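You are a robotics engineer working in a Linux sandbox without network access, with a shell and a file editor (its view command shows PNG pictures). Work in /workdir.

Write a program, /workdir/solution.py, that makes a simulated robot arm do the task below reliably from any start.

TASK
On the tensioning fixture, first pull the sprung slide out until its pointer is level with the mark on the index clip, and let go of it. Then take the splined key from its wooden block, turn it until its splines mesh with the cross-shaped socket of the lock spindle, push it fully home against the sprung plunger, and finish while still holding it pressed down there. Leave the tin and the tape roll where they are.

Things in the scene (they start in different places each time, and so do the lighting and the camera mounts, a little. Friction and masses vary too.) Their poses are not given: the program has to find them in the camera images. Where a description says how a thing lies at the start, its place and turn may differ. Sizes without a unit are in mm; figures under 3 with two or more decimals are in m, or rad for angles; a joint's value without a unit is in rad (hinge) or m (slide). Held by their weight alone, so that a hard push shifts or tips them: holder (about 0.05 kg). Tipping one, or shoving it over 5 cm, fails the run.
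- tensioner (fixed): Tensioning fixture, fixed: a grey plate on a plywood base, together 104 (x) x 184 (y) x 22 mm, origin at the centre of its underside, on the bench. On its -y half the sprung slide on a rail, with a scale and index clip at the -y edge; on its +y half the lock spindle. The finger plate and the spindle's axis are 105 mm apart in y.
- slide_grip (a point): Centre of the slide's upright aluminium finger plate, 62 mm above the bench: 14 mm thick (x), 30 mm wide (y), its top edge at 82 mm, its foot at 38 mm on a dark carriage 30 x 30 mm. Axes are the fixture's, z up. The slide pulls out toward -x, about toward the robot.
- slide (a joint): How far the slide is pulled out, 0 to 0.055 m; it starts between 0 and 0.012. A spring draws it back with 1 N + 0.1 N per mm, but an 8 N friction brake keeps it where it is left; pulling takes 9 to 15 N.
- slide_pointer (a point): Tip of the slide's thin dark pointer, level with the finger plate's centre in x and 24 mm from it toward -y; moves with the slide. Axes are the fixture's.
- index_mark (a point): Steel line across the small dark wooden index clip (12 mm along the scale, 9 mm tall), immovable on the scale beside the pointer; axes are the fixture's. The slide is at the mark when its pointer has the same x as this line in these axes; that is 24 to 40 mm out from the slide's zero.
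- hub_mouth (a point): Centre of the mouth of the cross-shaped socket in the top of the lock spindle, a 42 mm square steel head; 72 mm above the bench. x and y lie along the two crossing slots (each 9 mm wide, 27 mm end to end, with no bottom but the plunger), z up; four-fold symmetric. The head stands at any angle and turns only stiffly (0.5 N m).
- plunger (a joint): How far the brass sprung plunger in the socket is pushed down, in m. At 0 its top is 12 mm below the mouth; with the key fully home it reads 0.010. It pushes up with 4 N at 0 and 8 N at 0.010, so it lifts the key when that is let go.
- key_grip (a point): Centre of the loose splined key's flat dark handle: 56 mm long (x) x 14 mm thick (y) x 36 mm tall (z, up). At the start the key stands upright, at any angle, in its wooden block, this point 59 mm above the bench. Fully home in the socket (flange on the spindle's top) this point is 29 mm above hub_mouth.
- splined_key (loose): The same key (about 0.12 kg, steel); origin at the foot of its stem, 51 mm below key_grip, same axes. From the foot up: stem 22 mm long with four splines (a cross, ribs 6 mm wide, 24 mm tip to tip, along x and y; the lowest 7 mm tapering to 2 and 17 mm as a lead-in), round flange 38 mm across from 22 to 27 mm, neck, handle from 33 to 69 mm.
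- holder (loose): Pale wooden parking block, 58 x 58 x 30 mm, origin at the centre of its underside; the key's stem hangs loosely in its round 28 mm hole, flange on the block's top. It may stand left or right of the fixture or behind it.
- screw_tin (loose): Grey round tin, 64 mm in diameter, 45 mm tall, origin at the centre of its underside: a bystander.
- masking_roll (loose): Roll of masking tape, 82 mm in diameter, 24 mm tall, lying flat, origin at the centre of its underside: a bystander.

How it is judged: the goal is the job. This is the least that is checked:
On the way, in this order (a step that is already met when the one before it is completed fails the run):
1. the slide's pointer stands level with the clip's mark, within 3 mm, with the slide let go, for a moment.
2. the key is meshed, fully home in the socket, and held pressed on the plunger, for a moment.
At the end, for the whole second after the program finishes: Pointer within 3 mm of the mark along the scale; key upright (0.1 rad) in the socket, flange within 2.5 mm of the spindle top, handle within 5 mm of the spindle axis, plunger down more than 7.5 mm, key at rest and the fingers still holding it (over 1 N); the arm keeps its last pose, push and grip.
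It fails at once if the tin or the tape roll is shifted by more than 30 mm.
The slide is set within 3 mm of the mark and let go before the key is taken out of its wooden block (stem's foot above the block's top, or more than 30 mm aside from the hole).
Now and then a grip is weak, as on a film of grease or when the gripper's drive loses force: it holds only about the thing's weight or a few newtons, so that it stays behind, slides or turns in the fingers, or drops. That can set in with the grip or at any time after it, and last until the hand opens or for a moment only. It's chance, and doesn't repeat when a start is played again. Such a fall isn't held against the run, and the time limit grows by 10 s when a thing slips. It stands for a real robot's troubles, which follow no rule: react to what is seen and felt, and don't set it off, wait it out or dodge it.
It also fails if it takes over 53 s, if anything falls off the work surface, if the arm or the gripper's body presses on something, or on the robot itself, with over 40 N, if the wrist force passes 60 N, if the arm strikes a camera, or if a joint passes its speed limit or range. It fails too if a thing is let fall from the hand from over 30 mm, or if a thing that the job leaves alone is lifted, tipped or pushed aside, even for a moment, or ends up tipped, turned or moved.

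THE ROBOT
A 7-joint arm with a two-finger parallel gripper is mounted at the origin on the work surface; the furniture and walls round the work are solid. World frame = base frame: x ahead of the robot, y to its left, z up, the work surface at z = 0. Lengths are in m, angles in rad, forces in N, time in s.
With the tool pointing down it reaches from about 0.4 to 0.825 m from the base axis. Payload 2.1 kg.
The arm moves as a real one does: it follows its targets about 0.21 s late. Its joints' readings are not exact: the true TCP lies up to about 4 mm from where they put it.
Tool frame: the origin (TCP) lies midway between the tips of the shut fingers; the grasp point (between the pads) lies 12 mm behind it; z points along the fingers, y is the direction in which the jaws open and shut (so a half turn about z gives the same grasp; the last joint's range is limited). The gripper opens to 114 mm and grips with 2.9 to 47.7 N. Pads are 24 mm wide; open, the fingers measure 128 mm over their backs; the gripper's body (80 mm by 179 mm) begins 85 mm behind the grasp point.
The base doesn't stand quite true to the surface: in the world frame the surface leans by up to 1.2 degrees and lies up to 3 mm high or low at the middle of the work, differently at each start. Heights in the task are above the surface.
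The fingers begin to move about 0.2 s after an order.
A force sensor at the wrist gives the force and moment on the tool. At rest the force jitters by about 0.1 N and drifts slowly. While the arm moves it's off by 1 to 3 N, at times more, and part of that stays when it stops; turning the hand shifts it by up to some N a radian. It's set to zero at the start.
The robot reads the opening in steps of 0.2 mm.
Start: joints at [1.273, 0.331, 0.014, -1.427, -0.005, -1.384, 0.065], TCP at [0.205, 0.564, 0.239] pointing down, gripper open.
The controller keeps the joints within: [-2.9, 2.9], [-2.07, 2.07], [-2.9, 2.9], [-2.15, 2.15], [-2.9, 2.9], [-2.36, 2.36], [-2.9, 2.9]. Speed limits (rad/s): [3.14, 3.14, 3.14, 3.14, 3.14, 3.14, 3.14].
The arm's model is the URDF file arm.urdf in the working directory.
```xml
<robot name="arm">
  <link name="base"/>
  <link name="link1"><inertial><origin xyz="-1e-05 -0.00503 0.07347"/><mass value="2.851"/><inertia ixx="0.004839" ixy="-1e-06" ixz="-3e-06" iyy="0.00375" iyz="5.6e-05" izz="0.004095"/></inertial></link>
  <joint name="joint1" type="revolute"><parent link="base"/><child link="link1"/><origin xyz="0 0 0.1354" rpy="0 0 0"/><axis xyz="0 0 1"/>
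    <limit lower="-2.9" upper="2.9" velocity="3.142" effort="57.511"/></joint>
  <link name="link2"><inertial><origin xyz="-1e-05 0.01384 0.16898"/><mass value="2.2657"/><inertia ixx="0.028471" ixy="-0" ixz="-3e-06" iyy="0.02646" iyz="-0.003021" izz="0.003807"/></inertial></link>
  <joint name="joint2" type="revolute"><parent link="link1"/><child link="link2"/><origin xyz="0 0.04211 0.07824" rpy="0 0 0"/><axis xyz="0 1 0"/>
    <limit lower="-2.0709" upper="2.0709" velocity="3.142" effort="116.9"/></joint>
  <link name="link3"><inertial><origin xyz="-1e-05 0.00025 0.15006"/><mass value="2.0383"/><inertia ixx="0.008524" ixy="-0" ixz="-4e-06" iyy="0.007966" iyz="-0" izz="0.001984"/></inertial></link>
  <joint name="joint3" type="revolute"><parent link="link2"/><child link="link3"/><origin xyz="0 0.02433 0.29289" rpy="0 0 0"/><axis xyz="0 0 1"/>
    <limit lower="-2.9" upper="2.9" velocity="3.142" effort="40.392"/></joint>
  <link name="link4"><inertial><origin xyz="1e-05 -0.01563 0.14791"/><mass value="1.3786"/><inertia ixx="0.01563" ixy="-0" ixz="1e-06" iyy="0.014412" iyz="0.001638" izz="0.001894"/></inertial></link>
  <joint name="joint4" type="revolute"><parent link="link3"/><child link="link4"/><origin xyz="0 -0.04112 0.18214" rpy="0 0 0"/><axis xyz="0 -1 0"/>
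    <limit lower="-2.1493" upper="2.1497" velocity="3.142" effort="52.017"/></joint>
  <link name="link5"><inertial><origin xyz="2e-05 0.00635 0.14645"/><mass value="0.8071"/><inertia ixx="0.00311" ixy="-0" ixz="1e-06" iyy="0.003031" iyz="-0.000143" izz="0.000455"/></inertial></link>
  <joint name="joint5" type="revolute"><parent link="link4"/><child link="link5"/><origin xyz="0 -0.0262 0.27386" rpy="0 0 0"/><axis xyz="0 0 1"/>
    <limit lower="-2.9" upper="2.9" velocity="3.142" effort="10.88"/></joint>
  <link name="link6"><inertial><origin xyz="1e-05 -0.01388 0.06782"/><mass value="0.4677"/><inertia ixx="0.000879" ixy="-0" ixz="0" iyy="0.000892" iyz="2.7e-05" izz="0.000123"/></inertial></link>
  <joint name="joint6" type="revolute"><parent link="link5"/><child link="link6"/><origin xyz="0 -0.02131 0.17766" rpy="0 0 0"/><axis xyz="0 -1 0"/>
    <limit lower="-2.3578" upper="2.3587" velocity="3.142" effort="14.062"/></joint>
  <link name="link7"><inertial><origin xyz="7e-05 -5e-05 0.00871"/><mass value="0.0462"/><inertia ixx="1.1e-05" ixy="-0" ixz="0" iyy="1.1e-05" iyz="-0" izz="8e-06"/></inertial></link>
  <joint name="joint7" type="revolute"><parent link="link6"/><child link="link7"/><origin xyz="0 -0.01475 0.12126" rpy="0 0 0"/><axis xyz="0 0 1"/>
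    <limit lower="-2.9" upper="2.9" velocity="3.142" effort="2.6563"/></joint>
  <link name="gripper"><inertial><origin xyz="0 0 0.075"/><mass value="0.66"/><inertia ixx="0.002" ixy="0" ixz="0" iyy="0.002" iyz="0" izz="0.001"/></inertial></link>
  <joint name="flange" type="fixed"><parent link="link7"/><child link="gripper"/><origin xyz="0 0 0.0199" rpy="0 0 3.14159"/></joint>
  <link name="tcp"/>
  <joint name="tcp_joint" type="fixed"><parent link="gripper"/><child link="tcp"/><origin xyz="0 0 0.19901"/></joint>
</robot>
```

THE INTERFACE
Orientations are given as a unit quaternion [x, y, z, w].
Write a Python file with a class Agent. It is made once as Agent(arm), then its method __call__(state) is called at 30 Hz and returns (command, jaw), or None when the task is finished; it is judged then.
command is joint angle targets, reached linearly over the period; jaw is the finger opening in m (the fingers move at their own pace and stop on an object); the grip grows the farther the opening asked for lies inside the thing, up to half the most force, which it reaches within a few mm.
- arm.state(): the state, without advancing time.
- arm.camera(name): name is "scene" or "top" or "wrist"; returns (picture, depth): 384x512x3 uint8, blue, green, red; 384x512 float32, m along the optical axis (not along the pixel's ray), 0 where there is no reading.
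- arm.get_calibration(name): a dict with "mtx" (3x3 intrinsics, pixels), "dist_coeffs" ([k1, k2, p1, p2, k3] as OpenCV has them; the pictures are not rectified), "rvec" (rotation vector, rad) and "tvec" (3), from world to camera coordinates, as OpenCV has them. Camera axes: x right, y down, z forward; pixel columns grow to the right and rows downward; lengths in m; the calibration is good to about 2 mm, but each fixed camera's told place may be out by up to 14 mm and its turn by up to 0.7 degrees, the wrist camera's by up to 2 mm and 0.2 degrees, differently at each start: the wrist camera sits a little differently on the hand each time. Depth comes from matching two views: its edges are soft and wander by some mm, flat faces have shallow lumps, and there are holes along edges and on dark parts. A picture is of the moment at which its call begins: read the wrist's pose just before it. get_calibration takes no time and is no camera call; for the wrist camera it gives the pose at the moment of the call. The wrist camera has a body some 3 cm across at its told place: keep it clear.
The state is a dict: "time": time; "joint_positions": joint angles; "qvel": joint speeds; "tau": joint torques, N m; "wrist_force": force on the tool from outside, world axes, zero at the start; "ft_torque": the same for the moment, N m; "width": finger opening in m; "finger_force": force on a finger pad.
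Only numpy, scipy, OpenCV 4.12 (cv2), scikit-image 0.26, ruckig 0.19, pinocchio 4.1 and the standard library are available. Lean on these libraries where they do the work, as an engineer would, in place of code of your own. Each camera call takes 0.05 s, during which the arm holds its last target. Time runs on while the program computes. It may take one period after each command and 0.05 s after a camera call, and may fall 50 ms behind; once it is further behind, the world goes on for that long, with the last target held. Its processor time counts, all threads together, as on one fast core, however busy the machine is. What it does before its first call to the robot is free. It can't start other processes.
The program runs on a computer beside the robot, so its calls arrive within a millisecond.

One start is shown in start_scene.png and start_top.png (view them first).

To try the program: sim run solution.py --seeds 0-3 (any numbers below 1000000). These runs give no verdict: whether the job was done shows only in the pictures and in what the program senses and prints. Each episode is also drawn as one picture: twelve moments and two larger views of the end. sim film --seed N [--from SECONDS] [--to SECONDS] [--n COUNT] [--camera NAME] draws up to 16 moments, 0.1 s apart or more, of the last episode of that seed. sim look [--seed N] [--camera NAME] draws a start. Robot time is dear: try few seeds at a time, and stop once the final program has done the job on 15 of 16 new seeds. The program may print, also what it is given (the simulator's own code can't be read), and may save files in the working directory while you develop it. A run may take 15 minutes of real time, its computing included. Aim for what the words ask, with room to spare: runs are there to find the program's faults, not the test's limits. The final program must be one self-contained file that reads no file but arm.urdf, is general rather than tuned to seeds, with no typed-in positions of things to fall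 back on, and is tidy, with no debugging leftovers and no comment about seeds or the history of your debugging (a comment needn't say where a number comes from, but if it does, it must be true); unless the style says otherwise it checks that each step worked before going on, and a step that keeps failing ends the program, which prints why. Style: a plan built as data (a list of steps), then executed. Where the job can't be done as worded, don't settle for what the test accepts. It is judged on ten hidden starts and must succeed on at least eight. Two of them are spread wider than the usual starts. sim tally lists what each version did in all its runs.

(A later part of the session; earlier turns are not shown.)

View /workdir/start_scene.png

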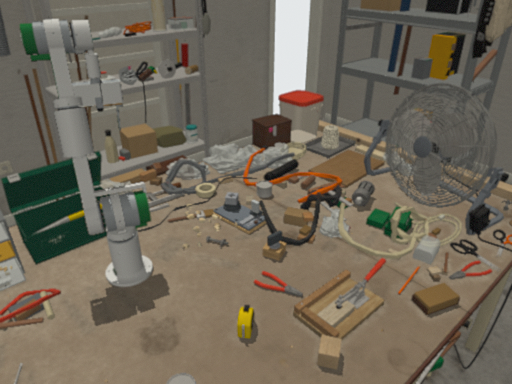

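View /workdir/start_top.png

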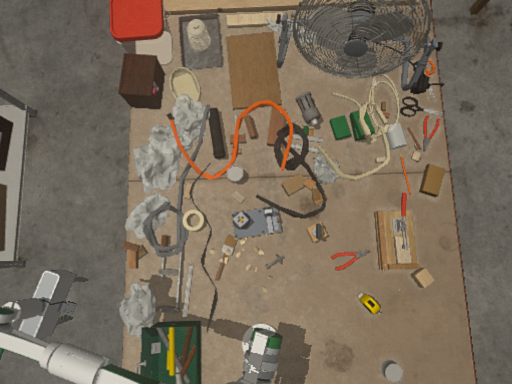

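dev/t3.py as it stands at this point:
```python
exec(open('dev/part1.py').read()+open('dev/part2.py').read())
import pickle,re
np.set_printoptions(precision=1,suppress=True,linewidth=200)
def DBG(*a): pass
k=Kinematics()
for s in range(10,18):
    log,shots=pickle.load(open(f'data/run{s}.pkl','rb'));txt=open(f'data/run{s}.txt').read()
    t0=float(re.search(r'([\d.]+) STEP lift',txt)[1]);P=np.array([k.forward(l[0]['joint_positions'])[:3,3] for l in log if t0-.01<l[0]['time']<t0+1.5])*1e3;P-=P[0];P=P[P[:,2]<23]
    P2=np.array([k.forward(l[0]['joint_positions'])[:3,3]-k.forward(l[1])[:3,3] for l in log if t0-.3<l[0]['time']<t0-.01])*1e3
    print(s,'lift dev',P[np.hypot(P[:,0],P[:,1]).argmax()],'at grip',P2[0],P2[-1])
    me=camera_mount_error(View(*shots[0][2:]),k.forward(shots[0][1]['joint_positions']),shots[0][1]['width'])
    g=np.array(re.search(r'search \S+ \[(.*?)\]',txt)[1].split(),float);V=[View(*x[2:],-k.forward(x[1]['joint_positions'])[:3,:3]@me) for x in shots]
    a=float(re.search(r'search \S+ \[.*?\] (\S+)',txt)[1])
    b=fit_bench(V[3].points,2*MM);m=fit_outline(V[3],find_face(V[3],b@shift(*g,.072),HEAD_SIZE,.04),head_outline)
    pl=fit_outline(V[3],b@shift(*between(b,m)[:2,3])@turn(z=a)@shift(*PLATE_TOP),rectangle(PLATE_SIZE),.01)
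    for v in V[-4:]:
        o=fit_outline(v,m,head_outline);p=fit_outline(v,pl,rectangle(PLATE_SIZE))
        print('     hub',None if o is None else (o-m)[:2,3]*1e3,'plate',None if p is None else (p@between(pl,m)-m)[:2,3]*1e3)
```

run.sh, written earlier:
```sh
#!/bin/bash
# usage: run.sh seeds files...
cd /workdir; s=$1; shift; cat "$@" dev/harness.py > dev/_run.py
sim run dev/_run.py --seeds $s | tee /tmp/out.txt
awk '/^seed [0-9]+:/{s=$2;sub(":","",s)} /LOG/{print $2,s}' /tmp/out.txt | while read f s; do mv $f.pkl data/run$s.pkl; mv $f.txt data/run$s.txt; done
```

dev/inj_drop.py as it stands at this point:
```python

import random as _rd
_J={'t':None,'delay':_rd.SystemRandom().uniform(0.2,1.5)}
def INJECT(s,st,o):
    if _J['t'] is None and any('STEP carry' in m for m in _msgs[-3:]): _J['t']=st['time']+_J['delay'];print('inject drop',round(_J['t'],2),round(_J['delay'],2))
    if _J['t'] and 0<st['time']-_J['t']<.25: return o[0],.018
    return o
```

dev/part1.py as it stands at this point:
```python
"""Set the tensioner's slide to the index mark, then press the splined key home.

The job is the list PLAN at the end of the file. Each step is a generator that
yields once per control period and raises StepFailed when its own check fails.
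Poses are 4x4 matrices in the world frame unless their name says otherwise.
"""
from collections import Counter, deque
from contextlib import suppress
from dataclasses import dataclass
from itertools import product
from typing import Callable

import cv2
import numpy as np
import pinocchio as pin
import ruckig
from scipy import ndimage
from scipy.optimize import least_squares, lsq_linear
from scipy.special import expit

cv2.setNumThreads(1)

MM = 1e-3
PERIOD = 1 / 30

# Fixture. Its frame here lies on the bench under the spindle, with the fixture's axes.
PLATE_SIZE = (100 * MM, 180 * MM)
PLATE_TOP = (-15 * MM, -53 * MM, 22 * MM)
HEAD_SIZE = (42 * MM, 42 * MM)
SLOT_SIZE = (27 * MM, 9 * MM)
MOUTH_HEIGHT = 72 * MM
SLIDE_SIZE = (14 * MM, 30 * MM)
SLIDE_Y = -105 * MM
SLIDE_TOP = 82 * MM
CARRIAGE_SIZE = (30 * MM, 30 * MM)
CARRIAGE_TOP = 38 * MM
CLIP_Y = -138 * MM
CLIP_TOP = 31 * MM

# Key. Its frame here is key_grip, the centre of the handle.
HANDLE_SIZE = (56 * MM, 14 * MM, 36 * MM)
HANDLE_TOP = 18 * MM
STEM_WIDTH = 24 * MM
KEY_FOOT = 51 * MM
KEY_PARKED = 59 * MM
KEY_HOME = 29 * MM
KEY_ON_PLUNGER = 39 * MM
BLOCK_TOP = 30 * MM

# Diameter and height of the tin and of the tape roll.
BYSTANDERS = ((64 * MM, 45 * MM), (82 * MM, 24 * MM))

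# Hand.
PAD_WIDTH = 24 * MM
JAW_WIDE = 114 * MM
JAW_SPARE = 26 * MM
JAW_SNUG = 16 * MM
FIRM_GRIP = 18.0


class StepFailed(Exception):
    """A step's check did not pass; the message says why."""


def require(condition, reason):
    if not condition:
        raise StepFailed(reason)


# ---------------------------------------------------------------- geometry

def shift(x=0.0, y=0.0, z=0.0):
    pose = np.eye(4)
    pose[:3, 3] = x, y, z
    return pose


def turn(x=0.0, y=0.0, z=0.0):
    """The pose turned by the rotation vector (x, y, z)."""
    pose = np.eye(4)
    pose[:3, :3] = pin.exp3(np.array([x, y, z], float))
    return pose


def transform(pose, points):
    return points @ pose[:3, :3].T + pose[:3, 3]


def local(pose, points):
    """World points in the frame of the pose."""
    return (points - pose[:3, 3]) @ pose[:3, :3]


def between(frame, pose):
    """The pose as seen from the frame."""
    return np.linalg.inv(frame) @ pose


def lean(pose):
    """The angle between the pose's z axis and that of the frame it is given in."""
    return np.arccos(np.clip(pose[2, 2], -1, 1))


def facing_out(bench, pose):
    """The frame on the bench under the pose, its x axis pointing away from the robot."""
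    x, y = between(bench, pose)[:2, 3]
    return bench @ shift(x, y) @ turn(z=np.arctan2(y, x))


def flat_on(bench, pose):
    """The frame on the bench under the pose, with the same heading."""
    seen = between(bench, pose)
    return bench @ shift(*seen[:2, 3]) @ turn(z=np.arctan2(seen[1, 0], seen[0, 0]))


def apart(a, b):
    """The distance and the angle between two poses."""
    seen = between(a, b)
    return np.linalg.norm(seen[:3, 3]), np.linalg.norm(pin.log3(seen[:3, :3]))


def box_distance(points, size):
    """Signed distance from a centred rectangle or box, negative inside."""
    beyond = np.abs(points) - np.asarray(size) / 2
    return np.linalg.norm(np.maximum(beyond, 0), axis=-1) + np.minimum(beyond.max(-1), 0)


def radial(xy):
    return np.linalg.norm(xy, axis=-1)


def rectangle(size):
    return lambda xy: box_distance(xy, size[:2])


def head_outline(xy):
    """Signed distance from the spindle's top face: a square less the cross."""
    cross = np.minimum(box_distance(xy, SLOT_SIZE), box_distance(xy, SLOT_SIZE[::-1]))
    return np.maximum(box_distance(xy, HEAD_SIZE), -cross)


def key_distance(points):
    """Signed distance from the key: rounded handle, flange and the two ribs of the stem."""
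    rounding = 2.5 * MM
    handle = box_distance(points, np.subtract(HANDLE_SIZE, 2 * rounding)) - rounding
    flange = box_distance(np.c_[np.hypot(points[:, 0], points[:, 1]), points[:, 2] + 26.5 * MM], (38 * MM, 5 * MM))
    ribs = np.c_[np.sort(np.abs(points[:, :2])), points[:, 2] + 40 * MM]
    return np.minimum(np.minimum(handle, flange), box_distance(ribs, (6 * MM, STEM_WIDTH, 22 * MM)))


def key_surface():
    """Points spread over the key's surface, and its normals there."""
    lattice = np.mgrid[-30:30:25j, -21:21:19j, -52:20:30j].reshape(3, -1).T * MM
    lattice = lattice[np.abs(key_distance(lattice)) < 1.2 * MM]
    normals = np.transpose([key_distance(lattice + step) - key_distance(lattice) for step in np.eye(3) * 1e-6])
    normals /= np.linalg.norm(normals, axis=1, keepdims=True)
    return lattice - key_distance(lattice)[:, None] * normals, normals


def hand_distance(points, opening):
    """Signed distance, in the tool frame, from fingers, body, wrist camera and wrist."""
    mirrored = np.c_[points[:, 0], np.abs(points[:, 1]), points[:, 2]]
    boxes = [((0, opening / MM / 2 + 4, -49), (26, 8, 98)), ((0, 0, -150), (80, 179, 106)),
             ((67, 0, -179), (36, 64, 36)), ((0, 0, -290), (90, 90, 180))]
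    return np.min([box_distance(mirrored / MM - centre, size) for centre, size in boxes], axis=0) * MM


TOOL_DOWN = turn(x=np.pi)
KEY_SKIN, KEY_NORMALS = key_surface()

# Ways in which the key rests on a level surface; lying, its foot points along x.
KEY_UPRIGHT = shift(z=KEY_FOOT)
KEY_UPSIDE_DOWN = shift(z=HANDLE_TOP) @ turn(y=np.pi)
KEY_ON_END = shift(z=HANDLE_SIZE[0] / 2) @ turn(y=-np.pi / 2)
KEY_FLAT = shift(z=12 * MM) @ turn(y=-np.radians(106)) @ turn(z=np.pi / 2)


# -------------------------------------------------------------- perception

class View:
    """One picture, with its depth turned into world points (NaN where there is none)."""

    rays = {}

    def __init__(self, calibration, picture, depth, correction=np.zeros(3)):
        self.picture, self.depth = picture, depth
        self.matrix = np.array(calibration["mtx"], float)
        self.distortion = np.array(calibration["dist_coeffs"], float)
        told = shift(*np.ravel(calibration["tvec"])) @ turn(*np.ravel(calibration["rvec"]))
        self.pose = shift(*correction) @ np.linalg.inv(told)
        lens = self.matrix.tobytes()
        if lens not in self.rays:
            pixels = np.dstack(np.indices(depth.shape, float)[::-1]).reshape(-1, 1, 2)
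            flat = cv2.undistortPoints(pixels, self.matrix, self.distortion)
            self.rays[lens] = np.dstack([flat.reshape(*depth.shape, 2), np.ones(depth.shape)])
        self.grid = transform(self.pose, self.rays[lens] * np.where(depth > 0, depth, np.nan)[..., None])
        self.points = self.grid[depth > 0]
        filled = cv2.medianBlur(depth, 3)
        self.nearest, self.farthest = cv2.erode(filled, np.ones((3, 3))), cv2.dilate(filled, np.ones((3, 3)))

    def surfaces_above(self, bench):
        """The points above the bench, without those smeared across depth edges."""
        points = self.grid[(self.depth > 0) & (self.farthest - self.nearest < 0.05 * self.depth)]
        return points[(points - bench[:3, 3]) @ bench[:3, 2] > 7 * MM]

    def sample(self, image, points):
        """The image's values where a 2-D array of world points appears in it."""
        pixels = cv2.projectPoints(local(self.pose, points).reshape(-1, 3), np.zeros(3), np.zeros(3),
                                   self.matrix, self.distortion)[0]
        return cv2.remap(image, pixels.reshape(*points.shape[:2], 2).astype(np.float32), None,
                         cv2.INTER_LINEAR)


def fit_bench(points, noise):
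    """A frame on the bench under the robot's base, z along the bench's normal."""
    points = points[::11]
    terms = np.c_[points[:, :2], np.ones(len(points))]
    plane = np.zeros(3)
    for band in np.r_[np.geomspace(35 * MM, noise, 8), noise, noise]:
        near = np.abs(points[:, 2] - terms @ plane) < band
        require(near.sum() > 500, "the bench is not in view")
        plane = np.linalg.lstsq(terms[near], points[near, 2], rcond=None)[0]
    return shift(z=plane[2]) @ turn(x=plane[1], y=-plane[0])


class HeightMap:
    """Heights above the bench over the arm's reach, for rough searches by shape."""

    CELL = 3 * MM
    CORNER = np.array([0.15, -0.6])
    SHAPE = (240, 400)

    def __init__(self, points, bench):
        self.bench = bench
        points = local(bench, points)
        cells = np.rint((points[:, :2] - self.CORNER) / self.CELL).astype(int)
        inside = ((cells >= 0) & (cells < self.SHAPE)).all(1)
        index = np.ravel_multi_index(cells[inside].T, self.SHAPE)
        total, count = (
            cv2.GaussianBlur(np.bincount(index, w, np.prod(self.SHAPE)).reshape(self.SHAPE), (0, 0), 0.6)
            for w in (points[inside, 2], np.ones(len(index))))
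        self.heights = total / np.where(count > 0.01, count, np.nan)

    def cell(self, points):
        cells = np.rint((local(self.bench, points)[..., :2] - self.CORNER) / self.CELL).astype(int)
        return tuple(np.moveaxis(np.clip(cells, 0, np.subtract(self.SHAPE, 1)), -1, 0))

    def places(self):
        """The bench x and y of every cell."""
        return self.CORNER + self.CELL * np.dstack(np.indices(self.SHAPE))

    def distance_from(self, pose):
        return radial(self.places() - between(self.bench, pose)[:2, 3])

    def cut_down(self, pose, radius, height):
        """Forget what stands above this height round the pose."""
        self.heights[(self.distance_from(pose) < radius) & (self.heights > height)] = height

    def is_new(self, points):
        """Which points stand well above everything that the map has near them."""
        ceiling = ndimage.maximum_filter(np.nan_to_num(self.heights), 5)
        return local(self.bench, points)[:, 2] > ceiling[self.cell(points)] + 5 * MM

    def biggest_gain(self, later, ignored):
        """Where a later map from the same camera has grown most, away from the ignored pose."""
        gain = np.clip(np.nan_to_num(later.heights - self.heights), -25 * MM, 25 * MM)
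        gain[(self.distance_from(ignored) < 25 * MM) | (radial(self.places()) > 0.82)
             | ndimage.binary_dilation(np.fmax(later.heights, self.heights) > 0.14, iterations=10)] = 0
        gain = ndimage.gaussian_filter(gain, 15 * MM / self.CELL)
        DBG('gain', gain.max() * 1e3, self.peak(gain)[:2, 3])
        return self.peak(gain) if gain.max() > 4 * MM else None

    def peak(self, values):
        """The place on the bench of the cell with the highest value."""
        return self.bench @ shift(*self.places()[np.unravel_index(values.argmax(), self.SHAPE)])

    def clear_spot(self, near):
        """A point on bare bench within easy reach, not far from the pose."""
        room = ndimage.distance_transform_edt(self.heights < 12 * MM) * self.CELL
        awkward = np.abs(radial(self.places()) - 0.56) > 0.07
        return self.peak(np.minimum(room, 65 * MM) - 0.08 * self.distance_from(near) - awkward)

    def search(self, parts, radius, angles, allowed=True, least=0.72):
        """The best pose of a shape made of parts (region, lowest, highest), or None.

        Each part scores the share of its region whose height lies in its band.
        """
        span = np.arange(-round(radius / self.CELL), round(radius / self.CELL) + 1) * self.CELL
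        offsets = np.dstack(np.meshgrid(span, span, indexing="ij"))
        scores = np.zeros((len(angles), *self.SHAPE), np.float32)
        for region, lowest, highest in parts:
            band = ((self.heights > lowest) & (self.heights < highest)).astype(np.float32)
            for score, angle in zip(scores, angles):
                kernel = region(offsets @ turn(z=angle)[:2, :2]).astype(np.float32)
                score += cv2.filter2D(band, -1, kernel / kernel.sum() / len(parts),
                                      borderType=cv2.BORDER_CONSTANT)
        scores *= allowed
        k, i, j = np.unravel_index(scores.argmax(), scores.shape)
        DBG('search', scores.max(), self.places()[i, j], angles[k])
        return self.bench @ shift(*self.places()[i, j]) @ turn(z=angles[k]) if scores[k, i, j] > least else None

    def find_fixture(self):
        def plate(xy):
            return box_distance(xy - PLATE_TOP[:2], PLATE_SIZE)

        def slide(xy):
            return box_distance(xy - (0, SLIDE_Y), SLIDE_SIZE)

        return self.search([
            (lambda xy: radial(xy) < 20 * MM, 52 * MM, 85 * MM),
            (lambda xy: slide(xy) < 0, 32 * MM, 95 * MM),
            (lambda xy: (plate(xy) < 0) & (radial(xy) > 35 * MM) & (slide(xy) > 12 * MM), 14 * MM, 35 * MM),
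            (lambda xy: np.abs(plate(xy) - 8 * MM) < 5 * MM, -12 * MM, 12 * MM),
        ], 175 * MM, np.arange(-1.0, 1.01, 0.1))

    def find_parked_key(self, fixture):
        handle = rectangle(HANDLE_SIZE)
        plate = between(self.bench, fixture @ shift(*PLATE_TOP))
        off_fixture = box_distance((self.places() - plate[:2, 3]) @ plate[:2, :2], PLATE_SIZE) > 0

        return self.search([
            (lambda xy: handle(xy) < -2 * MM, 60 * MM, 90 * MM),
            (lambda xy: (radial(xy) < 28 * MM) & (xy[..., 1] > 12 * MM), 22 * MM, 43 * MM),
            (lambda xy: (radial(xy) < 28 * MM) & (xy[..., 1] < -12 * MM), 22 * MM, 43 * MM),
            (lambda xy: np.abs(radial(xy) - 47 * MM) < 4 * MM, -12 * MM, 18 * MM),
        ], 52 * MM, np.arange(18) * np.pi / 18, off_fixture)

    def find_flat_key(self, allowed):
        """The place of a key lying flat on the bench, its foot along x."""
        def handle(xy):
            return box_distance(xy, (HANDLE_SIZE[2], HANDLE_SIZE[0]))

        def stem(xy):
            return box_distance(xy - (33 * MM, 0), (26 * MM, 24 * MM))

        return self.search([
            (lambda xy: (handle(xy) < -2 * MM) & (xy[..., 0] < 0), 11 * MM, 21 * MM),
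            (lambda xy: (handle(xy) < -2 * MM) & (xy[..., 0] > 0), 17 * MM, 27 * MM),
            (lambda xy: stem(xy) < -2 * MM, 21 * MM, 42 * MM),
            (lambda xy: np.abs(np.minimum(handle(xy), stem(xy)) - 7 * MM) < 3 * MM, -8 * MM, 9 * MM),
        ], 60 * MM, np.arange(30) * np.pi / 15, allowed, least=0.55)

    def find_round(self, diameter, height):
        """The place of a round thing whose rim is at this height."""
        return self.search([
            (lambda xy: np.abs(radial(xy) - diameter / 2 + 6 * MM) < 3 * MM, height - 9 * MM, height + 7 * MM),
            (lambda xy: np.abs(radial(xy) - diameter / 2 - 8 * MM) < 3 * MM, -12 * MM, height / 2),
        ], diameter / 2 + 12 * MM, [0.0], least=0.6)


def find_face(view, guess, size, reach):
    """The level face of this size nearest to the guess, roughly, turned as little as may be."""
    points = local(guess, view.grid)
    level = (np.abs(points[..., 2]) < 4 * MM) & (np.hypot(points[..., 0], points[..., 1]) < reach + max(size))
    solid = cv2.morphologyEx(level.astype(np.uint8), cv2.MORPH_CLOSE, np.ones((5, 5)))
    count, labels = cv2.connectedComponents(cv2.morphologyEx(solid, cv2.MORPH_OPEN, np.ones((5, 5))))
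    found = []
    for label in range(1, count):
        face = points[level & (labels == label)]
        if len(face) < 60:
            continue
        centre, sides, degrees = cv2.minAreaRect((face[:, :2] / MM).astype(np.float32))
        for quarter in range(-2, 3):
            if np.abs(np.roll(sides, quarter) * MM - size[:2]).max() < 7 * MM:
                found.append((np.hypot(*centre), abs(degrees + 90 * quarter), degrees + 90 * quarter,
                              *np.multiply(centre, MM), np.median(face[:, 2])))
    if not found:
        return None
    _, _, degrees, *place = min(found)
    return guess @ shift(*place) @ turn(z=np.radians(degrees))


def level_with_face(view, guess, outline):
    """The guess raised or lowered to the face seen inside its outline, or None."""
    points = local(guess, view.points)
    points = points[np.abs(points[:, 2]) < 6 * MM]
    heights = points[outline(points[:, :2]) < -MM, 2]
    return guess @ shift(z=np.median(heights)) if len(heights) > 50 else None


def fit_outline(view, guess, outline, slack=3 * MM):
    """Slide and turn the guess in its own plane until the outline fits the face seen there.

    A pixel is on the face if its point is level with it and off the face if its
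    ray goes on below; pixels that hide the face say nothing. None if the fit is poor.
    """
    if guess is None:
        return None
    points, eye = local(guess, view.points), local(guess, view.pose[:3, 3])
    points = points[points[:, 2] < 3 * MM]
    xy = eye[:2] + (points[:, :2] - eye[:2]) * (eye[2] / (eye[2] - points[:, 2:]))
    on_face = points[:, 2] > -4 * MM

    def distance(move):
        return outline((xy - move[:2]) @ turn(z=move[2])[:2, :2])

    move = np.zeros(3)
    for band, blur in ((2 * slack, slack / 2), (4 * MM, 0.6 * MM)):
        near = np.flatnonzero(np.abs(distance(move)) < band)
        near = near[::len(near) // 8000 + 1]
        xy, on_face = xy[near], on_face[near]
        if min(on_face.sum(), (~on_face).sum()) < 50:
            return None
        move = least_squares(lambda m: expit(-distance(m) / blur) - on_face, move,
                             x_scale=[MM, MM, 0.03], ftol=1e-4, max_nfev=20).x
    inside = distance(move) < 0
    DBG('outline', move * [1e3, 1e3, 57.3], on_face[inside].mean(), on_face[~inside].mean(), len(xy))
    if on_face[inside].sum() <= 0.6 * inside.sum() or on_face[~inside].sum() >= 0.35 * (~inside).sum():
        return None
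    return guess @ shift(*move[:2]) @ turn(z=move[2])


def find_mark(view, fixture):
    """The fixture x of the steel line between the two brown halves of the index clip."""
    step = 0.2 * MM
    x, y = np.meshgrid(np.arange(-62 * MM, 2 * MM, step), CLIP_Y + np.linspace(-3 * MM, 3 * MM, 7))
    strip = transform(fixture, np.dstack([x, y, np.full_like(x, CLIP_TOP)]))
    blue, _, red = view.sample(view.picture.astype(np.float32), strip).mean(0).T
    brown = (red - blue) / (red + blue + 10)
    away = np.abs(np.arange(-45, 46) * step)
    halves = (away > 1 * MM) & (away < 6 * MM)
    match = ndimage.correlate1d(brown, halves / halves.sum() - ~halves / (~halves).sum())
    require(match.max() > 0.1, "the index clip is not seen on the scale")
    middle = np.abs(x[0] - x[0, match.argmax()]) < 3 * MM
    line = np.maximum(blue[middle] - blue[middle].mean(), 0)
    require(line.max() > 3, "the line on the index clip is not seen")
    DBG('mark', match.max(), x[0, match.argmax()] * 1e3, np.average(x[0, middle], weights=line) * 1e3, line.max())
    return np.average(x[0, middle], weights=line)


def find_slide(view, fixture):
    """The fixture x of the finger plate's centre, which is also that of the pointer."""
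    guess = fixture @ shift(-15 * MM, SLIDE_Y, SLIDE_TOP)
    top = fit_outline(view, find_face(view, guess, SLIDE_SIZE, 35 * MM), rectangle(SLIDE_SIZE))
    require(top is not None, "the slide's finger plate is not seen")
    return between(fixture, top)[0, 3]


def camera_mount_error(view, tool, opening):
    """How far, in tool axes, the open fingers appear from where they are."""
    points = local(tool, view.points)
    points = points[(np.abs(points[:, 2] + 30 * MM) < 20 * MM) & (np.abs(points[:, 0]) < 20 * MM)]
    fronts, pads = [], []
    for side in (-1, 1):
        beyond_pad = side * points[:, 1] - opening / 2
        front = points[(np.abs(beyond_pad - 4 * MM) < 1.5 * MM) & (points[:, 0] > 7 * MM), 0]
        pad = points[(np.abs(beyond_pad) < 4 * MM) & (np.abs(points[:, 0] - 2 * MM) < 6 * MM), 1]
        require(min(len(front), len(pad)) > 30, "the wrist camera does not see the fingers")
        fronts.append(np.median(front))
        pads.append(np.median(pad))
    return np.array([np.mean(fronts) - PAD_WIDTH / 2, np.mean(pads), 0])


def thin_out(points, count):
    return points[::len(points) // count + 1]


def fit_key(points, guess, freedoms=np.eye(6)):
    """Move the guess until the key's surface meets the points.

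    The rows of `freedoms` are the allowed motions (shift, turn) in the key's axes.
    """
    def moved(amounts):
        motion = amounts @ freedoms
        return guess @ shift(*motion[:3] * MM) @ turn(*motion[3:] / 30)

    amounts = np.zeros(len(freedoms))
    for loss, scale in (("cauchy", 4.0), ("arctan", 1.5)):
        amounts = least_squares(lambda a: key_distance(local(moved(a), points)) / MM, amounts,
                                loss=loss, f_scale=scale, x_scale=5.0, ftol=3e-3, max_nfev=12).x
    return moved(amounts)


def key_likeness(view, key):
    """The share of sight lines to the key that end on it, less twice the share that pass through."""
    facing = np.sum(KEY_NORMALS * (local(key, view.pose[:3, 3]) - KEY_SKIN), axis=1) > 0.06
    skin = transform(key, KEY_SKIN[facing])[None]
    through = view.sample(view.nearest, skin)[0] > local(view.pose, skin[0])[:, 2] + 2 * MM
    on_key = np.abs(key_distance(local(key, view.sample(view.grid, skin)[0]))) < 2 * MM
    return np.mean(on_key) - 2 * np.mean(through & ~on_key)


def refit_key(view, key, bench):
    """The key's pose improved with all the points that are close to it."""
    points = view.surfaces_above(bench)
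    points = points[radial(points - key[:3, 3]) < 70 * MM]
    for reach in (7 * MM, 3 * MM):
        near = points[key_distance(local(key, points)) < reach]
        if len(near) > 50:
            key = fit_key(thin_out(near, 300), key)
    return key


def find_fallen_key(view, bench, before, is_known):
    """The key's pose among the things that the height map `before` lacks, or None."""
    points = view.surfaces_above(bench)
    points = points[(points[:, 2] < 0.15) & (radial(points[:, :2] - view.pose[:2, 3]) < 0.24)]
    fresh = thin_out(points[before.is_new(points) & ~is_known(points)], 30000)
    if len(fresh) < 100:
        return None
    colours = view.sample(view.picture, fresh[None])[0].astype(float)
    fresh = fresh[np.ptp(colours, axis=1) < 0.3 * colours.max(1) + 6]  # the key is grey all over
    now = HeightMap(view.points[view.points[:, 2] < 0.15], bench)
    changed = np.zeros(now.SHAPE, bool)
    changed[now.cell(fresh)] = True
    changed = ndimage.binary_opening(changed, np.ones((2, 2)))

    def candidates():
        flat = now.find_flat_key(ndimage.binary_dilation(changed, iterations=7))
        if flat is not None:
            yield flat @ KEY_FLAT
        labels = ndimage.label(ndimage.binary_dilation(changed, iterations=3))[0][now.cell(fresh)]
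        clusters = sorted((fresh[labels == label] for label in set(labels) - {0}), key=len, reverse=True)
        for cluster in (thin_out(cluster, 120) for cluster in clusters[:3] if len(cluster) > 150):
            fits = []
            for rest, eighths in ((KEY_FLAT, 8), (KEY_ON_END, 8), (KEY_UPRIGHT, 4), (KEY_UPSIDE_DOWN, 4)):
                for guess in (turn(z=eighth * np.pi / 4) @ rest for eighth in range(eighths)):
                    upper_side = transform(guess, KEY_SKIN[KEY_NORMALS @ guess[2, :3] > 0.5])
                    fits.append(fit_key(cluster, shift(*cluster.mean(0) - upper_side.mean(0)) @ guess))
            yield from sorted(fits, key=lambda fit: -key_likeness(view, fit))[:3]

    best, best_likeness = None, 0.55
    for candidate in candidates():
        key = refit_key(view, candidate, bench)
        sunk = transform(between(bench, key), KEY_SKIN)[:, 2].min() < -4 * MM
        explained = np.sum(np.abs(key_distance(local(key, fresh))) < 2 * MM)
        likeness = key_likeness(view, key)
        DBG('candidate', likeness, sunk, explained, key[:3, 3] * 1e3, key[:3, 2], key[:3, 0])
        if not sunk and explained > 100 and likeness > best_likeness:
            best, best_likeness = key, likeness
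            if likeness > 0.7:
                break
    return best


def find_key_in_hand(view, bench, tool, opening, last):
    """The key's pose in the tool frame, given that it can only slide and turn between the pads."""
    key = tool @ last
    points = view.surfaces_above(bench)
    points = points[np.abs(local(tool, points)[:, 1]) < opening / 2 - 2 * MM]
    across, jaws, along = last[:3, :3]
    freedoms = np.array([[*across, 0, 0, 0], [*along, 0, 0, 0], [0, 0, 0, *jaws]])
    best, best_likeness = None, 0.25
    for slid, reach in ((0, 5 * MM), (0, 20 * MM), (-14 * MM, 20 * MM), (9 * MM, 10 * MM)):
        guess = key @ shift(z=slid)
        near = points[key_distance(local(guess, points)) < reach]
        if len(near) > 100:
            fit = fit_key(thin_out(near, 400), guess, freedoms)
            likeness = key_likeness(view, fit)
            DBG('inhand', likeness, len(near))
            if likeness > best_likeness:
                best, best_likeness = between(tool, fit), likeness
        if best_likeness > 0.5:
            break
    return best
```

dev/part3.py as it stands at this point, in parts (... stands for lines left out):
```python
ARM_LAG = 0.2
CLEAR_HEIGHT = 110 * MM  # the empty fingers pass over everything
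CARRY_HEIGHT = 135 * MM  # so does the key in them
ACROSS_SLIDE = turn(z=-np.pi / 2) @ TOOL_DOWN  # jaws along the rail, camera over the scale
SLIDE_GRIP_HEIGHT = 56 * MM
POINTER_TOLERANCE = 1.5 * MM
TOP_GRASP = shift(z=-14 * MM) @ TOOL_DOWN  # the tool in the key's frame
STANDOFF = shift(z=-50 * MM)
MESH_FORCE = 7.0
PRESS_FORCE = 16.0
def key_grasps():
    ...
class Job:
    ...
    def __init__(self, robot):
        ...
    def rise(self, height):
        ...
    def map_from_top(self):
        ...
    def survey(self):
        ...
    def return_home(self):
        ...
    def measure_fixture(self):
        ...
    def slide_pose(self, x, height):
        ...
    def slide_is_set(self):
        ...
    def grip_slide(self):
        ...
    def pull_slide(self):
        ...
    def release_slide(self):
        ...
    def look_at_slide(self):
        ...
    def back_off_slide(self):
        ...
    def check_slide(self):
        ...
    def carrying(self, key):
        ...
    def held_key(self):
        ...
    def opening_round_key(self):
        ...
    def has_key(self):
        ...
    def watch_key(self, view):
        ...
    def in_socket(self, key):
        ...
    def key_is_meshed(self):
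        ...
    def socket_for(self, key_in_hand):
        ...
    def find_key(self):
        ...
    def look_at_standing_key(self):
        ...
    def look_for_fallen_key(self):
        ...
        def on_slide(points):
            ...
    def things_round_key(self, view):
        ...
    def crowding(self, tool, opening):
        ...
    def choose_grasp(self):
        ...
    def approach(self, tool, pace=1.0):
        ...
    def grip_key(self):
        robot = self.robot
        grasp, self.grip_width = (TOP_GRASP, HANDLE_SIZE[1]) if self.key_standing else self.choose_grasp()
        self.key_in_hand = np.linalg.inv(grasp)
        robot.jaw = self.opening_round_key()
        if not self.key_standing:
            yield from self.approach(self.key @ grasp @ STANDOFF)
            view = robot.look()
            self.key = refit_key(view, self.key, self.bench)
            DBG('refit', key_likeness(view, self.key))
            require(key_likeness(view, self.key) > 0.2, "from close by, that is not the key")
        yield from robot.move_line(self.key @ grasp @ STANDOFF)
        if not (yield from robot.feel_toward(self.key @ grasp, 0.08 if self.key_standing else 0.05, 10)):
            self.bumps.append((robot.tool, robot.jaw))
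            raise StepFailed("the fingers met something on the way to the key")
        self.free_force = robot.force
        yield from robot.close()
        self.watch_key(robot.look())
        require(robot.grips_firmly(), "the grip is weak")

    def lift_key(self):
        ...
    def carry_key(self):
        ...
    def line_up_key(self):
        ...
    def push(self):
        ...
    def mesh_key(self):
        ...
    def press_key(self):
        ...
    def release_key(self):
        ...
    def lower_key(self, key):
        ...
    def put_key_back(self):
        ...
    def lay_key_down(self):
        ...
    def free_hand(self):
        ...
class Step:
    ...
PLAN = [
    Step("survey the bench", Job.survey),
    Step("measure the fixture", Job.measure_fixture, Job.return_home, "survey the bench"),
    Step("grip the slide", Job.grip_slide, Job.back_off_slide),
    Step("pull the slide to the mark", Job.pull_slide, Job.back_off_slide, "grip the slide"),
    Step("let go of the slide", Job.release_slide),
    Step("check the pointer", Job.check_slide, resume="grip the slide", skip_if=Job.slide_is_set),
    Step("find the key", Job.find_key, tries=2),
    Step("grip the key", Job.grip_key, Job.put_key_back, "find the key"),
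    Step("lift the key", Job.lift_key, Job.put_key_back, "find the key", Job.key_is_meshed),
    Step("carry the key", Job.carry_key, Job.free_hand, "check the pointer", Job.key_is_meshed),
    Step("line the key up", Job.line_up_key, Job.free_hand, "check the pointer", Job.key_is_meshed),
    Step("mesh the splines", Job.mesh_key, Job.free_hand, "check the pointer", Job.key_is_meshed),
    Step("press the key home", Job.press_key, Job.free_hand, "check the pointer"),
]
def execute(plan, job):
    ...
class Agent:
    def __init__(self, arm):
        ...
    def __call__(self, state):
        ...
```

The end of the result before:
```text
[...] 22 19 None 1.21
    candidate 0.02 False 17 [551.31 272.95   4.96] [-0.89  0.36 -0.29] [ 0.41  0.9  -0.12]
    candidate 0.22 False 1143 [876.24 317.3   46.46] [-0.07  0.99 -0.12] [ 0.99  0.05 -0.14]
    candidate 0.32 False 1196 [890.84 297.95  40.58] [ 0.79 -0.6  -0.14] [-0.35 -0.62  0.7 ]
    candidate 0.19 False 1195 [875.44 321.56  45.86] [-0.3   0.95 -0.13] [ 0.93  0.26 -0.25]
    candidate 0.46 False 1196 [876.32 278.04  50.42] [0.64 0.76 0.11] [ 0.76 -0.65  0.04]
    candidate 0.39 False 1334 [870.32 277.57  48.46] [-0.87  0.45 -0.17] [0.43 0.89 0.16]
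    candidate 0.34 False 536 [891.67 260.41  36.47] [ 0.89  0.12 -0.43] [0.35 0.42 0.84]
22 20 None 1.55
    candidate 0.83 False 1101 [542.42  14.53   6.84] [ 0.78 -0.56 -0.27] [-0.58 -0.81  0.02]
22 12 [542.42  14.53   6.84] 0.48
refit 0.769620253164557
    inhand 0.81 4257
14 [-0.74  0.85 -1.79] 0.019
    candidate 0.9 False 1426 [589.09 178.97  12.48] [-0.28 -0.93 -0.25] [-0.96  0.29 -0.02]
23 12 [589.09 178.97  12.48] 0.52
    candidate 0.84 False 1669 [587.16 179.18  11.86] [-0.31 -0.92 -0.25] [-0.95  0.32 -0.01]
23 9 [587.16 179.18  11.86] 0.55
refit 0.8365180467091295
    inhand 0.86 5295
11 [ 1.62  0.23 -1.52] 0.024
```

```bash
cd /workdir; sed -i 's/best_likeness > 0.5:/best_likeness > 0.65:/' dev/part1.py; sed -i 's/self.key) > 0.2, "from/self.key) > 0.45, "from/' dev/part3.py
cat > dev/inj_weak.py <<'E'

import random as _rd
_R=_rd.SystemRandom()
_EV=[dict(step='STEP pull',delay=_R.uniform(0,1.2),jaw=.0139,dur=99),dict(step=_R.choice(['STEP mesh','STEP press']),delay=_R.uniform(0,.8),jaw=.01395,dur=99),
     dict(step='STEP carry',delay=_R.uniform(0.1,1),jaw=.0143,dur=.04)]
def INJECT(s,st,o):
    for e in _EV:
        if 't' not in e and any(e['step'] in m for m in _msgs[-3:]): e['t']=st['time']+e['delay'];print('inject',e['step'],round(e['t'],2))
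        if 't' in e and 0<st['time']-e['t']<e['dur']:
            if o[1]>0: e['dur']=0
            else: return o[0],e['jaw']
    return o
E
dev/run.sh 30-32 dev/part[123].py dev/inj_weak.py; for s in 30 31 32; do echo == $s; grep "watch\|FAIL\|STEP\|press\|mesh" data/run$s.txt; done; sim tally | tail -2
```

```text
seed 30: ran (29.1 s, 0.82 s of it while the program computed)
  peaks (forces smoothed over 0.04 s; joint_speed as a share of its limit): {'wrist_N': 14.63, 'joint_speed': 0.59}
  printed:
    inject STEP pull 6.35
    slide set: pointer -0.4 mm from the mark
    inject STEP carry 15.75
    inject STEP mesh 18.79
    could not press the key home: the key slips in the fingers
    key home: flange -0.0 mm from the spindle, pressed with 14 N
    LOG data/r987108
seed 31: ran (28.57 s, 0.78 s of it while the program computed)
  peaks (forces smoothed over 0.04 s; joint_speed as a share of its limit): {'wrist_N': 16.75, 'joint_speed': 0.39}
  printed:
    inject STEP pull 7.34
    slide set: pointer -0.4 mm from the mark
    inject STEP carry 15.51
    inject STEP mesh 18.04
    could not press the key home: the key slips in the fingers
    key home: flange +0.1 mm from the spindle, pressed with 16 N
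    LOG data/r491956
seed 32: ran (28.96 s, 0.84 s of it while the program computed)
  peaks (forces smoothed over 0.04 s; joint_speed as a share of its limit): {'wrist_N': 14.6, 'joint_speed': 0.64}
  printed:
    inject STEP pull 7.34
    slide set: pointer +0.3 mm from the mark
    inject STEP carry 15.71
    inject STEP mesh 18.46
    could not press the key home: the key slips in the fingers
    key home: flange +0.0 mm from the spindle, pressed with 15 N
    LOG data/r090576
seed 30 drawn, picture: /workdir/pics/film_35_30.png
seed 31 drawn, picture: /workdir/pics/film_35_31.png
seed 32 drawn, picture: /workdir/pics/film_35_32.png
3 run
== 30
 0.00 STEP survey the bench
 0.03 STEP measure the fixture
 2.98 STEP grip the slide
 5.55 STEP pull the slide to the mark
 6.87 STEP let go of the slide
 8.40 STEP check the pointer
 8.90 STEP find the key
11.22 STEP grip the key
13.60 watch [ -1.63   0.   -14.28] 1.6521 0.1980 23.8401
13.60 STEP lift the key
14.35 watch [ -1.81  -0.   -14.29] 0.1800 0.3129 23.8401
15.20 watch [ -2.02  -0.   -14.36] 0.2237 0.0964 23.8398
15.20 STEP carry the key
16.78 watch [ -2.09  -0.   -14.3 ] 0.0948 0.2852 23.8398
16.78 STEP line the key up
17.07 watch [ -1.87  -0.   -14.34] 0.2247 0.2124 23.8400
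17.62 watch [ -1.96  -0.   -14.35] 0.0892 0.1009 23.8402
18.07 watch [ -1.94  -0.   -14.27] 0.0806 0.1269 23.8399
18.07 STEP mesh the splines
19.35 watch [ -1.94  -0.   -14.31] 0.0436 0.1987 1.8371
19.35 mesh [-0.15  0.02 40.54] -0.0671 0.0000
19.35 STEP press the key home
20.53 watch [ -1.93  -0.   -17.86] 3.5492 0.3185 3.1677
20.53 FAIL the key slips in the fingers
22.82 STEP find the key
24.05 STEP grip the key
26.47 watch [ -1.54  -0.   -14.35] 1.5790 0.1249 23.8020
26.47 STEP press the key home
27.75 watch [ -1.61  -0.   -14.43] 0.1063 0.0171 23.8195
27.75 press [ 0.08  0.95 28.99] 26.5000 14.4402 0.0020
== 31
 0.00 STEP survey the bench
 0.03 STEP measure the fixture
 3.72 STEP grip the slide
 6.38 STEP pull the slide to the mark
 7.40 STEP let go of the slide
 8.90 STEP check the pointer
 9.40 STEP find the key
11.15 STEP grip the key
13.53 watch [ -1.52   0.   -14.54] 1.6175 0.0399 23.8174
13.53 STEP lift the key
14.28 watch [ -1.53   0.   -14.46] 0.0855 0.3689 23.8176
15.13 watch [ -1.61   0.   -14.43] 0.0835 0.0015 23.8176
15.13 STEP carry the key
16.52 watch [ -1.51   0.   -14.56] 0.1672 0.4921 23.8174
16.52 STEP line the key up
16.80 watch [ -1.46   0.   -14.51] 0.0697 0.3389 23.8177
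17.35 watch [ -1.6    0.   -14.57] 0.1517 0.2409 23.8176
17.80 watch [ -1.58   0.   -14.58] 0.0255 0.0749 23.8172
17.80 STEP mesh the splines
19.08 watch [ -1.54   0.   -14.51] 0.0787 0.3804 1.8222
19.08 mesh [ 0.04  0.04 40.72] -0.2830 0.0000
19.08 STEP press the key home
20.27 watch [ -1.65   0.   -18.58] 4.0648 0.4768 2.7490
20.27 FAIL the key slips in the fingers
22.55 STEP find the key
23.52 STEP grip the key
25.93 watch [ -1.67  -0.   -14.64] 1.7886 0.2010 23.7621
25.93 STEP press the key home
27.22 watch [ -1.62  -0.   -14.68] 0.0634 0.1991 23.7633
27.22 press [-0.35  0.94 29.07] 26.5000 16.2637 0.0048
== 32
 0.00 STEP survey the bench
 0.03 STEP measure the fixture
 3.54 STEP grip the slide
 6.28 STEP pull the slide to the mark
 7.66 STEP let go of the slide
 9.19 STEP check the pointer
 9.69 STEP find the key
11.44 STEP grip the key
13.82 watch [ -1.27  -0.   -14.47] 1.3558 0.1827 23.8032
13.82 STEP lift the key
14.57 watch [ -1.43  -0.   -14.51] 0.1667 0.2362 23.8032
15.43 watch [ -1.46   0.   -14.51] 0.0236 0.1143 23.8032
15.43 STEP carry the key
16.88 watch [ -1.34   0.   -14.53] 0.1241 0.2386 23.8032
16.88 STEP line the key up
17.16 watch [ -1.55   0.   -14.57] 0.2137 0.3905 23.8033
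17.71 watch [ -1.64   0.   -14.61] 0.0994 0.1378 23.8033
18.16 watch [ -1.46   0.   -14.59] 0.1749 0.1221 23.8031
18.16 STEP mesh the splines
19.48 watch [ -1.45   0.   -14.57] 0.0232 0.0000 1.8734
19.48 mesh [ 0.01  0.17 40.5 ] 0.3474 0.0000
19.48 STEP press the key home
20.66 watch [ -1.38   0.   -19.06] 4.4894 0.0910 2.8609
20.66 FAIL the key slips in the fingers
22.94 STEP find the key
23.91 STEP grip the key
26.32 watch [ -1.42  -0.   -14.5 ] 1.5031 0.1181 23.7992
26.32 STEP press the key home
27.61 watch [ -2.14   0.   -14.62] 0.7356 0.2898 23.8218
27.61 press [-0.97 -0.59 29.04] 26.5000 14.5731 0.0067
version 9, dev/_run.py: 3 runs, on seeds 30-32; peak wrist force 17 N, highest fall 0 mm, largest shift of a thing to be left alone 0 mm
The program as it stands hasn't run.
```

```bash
cd /workdir; python3 - <<'E'
def rep(s,a,b):
    assert a in s,a
    return s.replace(a,b)
s=open('dev/part1.py').read()
s=rep(s,'''    xy = eye[:2] + (points[:, :2] - eye[:2]) * (eye[2] / (eye[2] - points[:, 2:]))
    on_face = points[:, 2] > -4 * MM
''','''    cut = -4 * MM
    xy = eye[:2] + (points[:, :2] - eye[:2]) * (eye[2] - cut) / (eye[2] - points[:, 2:])
    on_face = points[:, 2] > cut
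''')
open('dev/part1.py','w').write(s)
E
python3 dev/t3.py | grep hub | awk 'NR%4==2'
cat > dev/inj_misc.py <<'E'

import random as _rd
_R=_rd.SystemRandom()
_EV=[dict(step='STEP pull',delay=_R.uniform(0,.4),jaw=.022,dur=99),
     dict(step='STEP carry',delay=_R.uniform(0.1,1),jaw=.0143,dur=_R.uniform(.1,.17))]
def INJECT(s,st,o):
    for e in _EV:
        if 't' not in e and any(e['step'] in m for m in _msgs[-3:]): e['t']=st['time']+e['delay'];print('inject',e['step'],round(e['t'],2),e['dur'])
        if 't' in e and 0<st['time']-e['t']<e['dur']:
            if o[1]>0: e['dur']=0
            else: return o[0],e['jaw']
    return o
_fm=find_mark;_n=[0]
def find_mark(v,f):
    _n[0]+=1
    return _fm(v,f)-(.003 if _n[0]==3 else 0)
def _lu(self):
    yield from Job.line_up_key(self)
    if _n[-1]!='x':
        _n.append('x');a=_R.uniform(0,6.28);self.mouth=self.mouth@shift(.0055*np.cos(a),.0055*np.sin(a))@turn(z=.08);print('offset dir',round(a,2))
PLAN[10]=Step("line the key up",_lu,Job.free_hand,"check the pointer",Job.key_is_meshed)
E
dev/run.sh 33-35 dev/part[123].py dev/inj_misc.py; for s in 33 34 35; do echo == $s; grep "watch\|FAIL\|STEP\|press\|mesh" data/run$s.txt; done; sim tally | tail -2
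```

```text
     hub [-0.3  0.7] plate [-0.6  1.2]
     hub [-0.  -0.1] plate [0. 0.]
     hub [-0.6  0.7] plate [-0.7  0.1]
     hub [0.6 0.2] plate [0.4 0.5]
     hub [0.2 0.1] plate [0.  0.6]
     hub [0.1 2. ] plate [-0.   1.5]
     hub [0.7 0.1] plate [0.3 0.3]
     hub [0.5 0.1] plate [0.4 0.5]
seed 33: ran (34.23 s, 0.72 s of it while the program computed)
  peaks (forces smoothed over 0.04 s; joint_speed as a share of its limit): {'wrist_N': 14.27, 'joint_speed': 0.6}
  printed:
    inject STEP pull 6.33 99
    could not pull the slide to the mark: the grip on the slide gave way
    could not check the pointer: the pointer is -3.2 mm from the mark
    slide set: pointer +0.5 mm from the mark
    inject STEP carry 24.62 0.12254742064639502
    offset dir 0.95
    key home: flange +0.2 mm from the spindle, pressed with 14 N
    LOG data/r478515
seed 34: ran (43.57 s, 0.77 s of it while the program computed)
  peaks (forces smoothed over 0.04 s; joint_speed as a share of its limit): {'wrist_N': 20.63, 'joint_speed': 0.58}
  printed:
    inject STEP pull 6.14 99
    could not pull the slide to the mark: the grip on the slide gave way
    could not check the pointer: the pointer is -2.1 mm from the mark
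    slide set: pointer +0.0 mm from the mark
    could not lift the key: the key slips in the fingers
    inject STEP carry 31.11 0.16900722588963002
    offset dir 2.98
    key home: flange -0.0 mm from the spindle, pressed with 17 N
    LOG data/r798617
seed 35: ran (32.31 s, 0.78 s of it while the program computed)
  peaks (forces smoothed over 0.04 s; joint_speed as a share of its limit): {'wrist_N': 14.96, 'joint_speed': 0.48}
  printed:
    inject STEP pull 6.18 99
    could not pull the slide to the mark: the grip on the slide gave way
    could not check the pointer: the pointer is -3.2 mm from the mark
    slide set: pointer +0.2 mm from the mark
    inject STEP carry 24.5 0.12643971903269507
    offset dir 1.83
    key home: flange -0.0 mm from the spindle, pressed with 14 N
    LOG data/r052948
seed 33 drawn, picture: /workdir/pics/film_38_33.png
seed 34 drawn, picture: /workdir/pics/film_38_34.png
seed 35 drawn, picture: /workdir/pics/film_38_35.png
3 run
== 33
 0.00 STEP survey the bench
 0.03 STEP measure the fixture
 3.46 STEP grip the slide
 6.12 STEP pull the slide to the mark
 6.61 FAIL the grip on the slide gave way
 8.57 STEP grip the slide
10.39 STEP pull the slide to the mark
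11.91 STEP let go of the slide
13.44 STEP check the pointer
13.94 FAIL the pointer is -3.2 mm from the mark
13.94 STEP grip the slide
15.69 STEP pull the slide to the mark
16.31 STEP let go of the slide
17.71 STEP check the pointer
18.21 STEP find the key
20.43 STEP grip the key
22.84 watch [ -1.05  -0.   -14.22] 1.0701 0.3420 23.8494
22.84 STEP lift the key
23.59 watch [ -1.    -0.   -14.16] 0.0722 0.3628 23.8490
24.44 watch [ -1.01  -0.   -14.18] 0.0196 0.0489 23.8489
24.44 STEP carry the key
25.82 watch [ -1.34  -0.   -11.39] 2.8063 0.1617 23.8460
25.82 STEP line the key up
26.21 watch [ -1.18  -0.   -11.32] 0.1790 0.2204 23.8462
26.76 watch [ -1.13  -0.   -11.41] 0.0993 0.0584 23.8461
27.24 watch [ -1.14  -0.   -11.37] 0.0367 0.1199 23.8462
27.24 STEP mesh the splines
31.43 watch [ -1.23  -0.   -11.36] 0.0914 0.0395 23.8503
31.43 mesh [-1.72 -3.02 40.76] 2.0019 2.3667
31.43 STEP press the key home
32.88 watch [ -1.61  -0.   -11.52] 0.4122 1.6033 23.8498
32.88 press [ 0.19 -0.51 29.16] 26.5000 13.6328 0.0309
== 34
 0.00 STEP survey the bench
 0.03 STEP measure the fixture
 3.23 STEP grip the slide
 5.87 STEP pull the slide to the mark
 6.42 FAIL the grip on the slide gave way
 8.42 STEP grip the slide
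10.10 STEP pull the slide to the mark
11.65 STEP let go of the slide
13.18 STEP check the pointer
13.68 FAIL the pointer is -2.1 mm from the mark
13.68 STEP grip the slide
15.37 STEP pull the slide to the mark
16.08 STEP let go of the slide
17.52 STEP check the pointer
18.02 STEP find the key
20.07 STEP grip the key
22.48 watch [ -1.11   0.   -14.17] 1.1244 0.3061 23.7695
22.48 STEP lift the key
23.23 watch [ -0.75   0.   -10.73] 3.4582 0.3249 23.8499
23.23 FAIL the key slips in the fingers
25.75 STEP find the key
26.58 STEP grip the key
28.97 watch [ -1.26   0.   -14.23] 1.2833 0.4141 23.8236
28.97 STEP lift the key
29.72 watch [ -1.27   0.   -14.15] 0.0737 0.2718 23.8234
30.57 watch [ -1.29   0.   -14.2 ] 0.0513 0.1790 23.8231
30.57 STEP carry the key
32.42 watch [-2.07  0.    5.55] 19.7621 0.4738 23.8487
32.42 STEP line the key up
32.97 watch [-1.99  0.    5.43] 0.1450 0.0821 23.8489
33.52 watch [-2.24  0.    5.47] 0.2474 0.0812 23.8490
34.00 watch [-2.09  0.    5.44] 0.1479 0.1837 23.8490
34.00 STEP mesh the splines
38.68 watch [-1.98  0.    5.46] 0.1120 0.0153 23.9627
38.68 mesh [ 3.79  1.38 40.75] 1.0844 2.6333
38.68 STEP press the key home
40.03 watch [-2.25  0.    5.44] 0.2655 0.2591 23.8985
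40.03 press [ 1.27 -1.01 29.26] 26.5000 8.7201 0.0036
40.82 watch [-2.16  0.    5.29] 0.1695 0.0316 23.8914
40.82 press [ 1.59 -1.09 28.97] 24.1928 19.7026 0.0025
41.50 watch [-2.02  0.    5.28] 0.1445 0.3038 23.8916
41.50 press [ 1.74 -1.09 28.98] 25.0903 19.9518 0.0058
42.22 watch [-2.42  0.    5.3 ] 0.3956 0.1586 23.8768
42.22 press [ 1.27 -1.1  28.99] 25.8613 17.3856 0.0054
== 35
 0.00 STEP survey the bench
 0.03 STEP measure the fixture
 3.21 STEP grip the slide
 5.88 STEP pull the slide to the mark
 6.46 FAIL the grip on the slide gave way
 8.46 STEP grip the slide
10.14 STEP pull the slide to the mark
11.62 STEP let go of the slide
13.19 STEP check the pointer
13.66 FAIL the pointer is -3.2 mm from the mark
13.66 STEP grip the slide
15.38 STEP pull the slide to the mark
16.02 STEP let go of the slide
17.46 STEP check the pointer
17.96 STEP find the key
19.74 STEP grip the key
22.12 watch [ -1.43   0.   -14.15] 1.4395 0.5911 23.8358
22.12 STEP lift the key
22.88 watch [ -1.35   0.   -14.16] 0.0805 0.1978 23.8357
23.73 watch [ -1.19   0.   -14.13] 0.1676 0.1899 23.8356
23.73 STEP carry the key
25.68 watch [ -1.28   0.   -11.32] 2.8140 0.1084 23.8492
25.68 STEP line the key up
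26.06 watch [ -1.26   0.   -11.33] 0.0229 0.0300 23.8495
26.61 watch [ -1.31   0.   -11.37] 0.0532 0.1818 23.8498
27.09 watch [ -1.35   0.   -11.3 ] 0.0818 0.1506 23.8495
27.09 STEP mesh the splines
29.74 watch [ -1.58  -0.   -11.32] 0.2317 0.2786 23.8517
29.74 mesh [-0.13 -4.08 40.95] 0.3107 0.9667
29.74 STEP press the key home
30.96 watch [ -1.32  -0.   -11.45] 0.2915 0.4772 23.8594
30.96 press [ 0.99 -0.46 28.97] 26.5000 14.1608 0.0065
version 10, dev/_run.py: 3 runs, on seeds 33-35; peak wrist force 21 N, highest fall 0 mm, largest shift of a thing to be left alone 1 mm
The program as it stands hasn't run.
```

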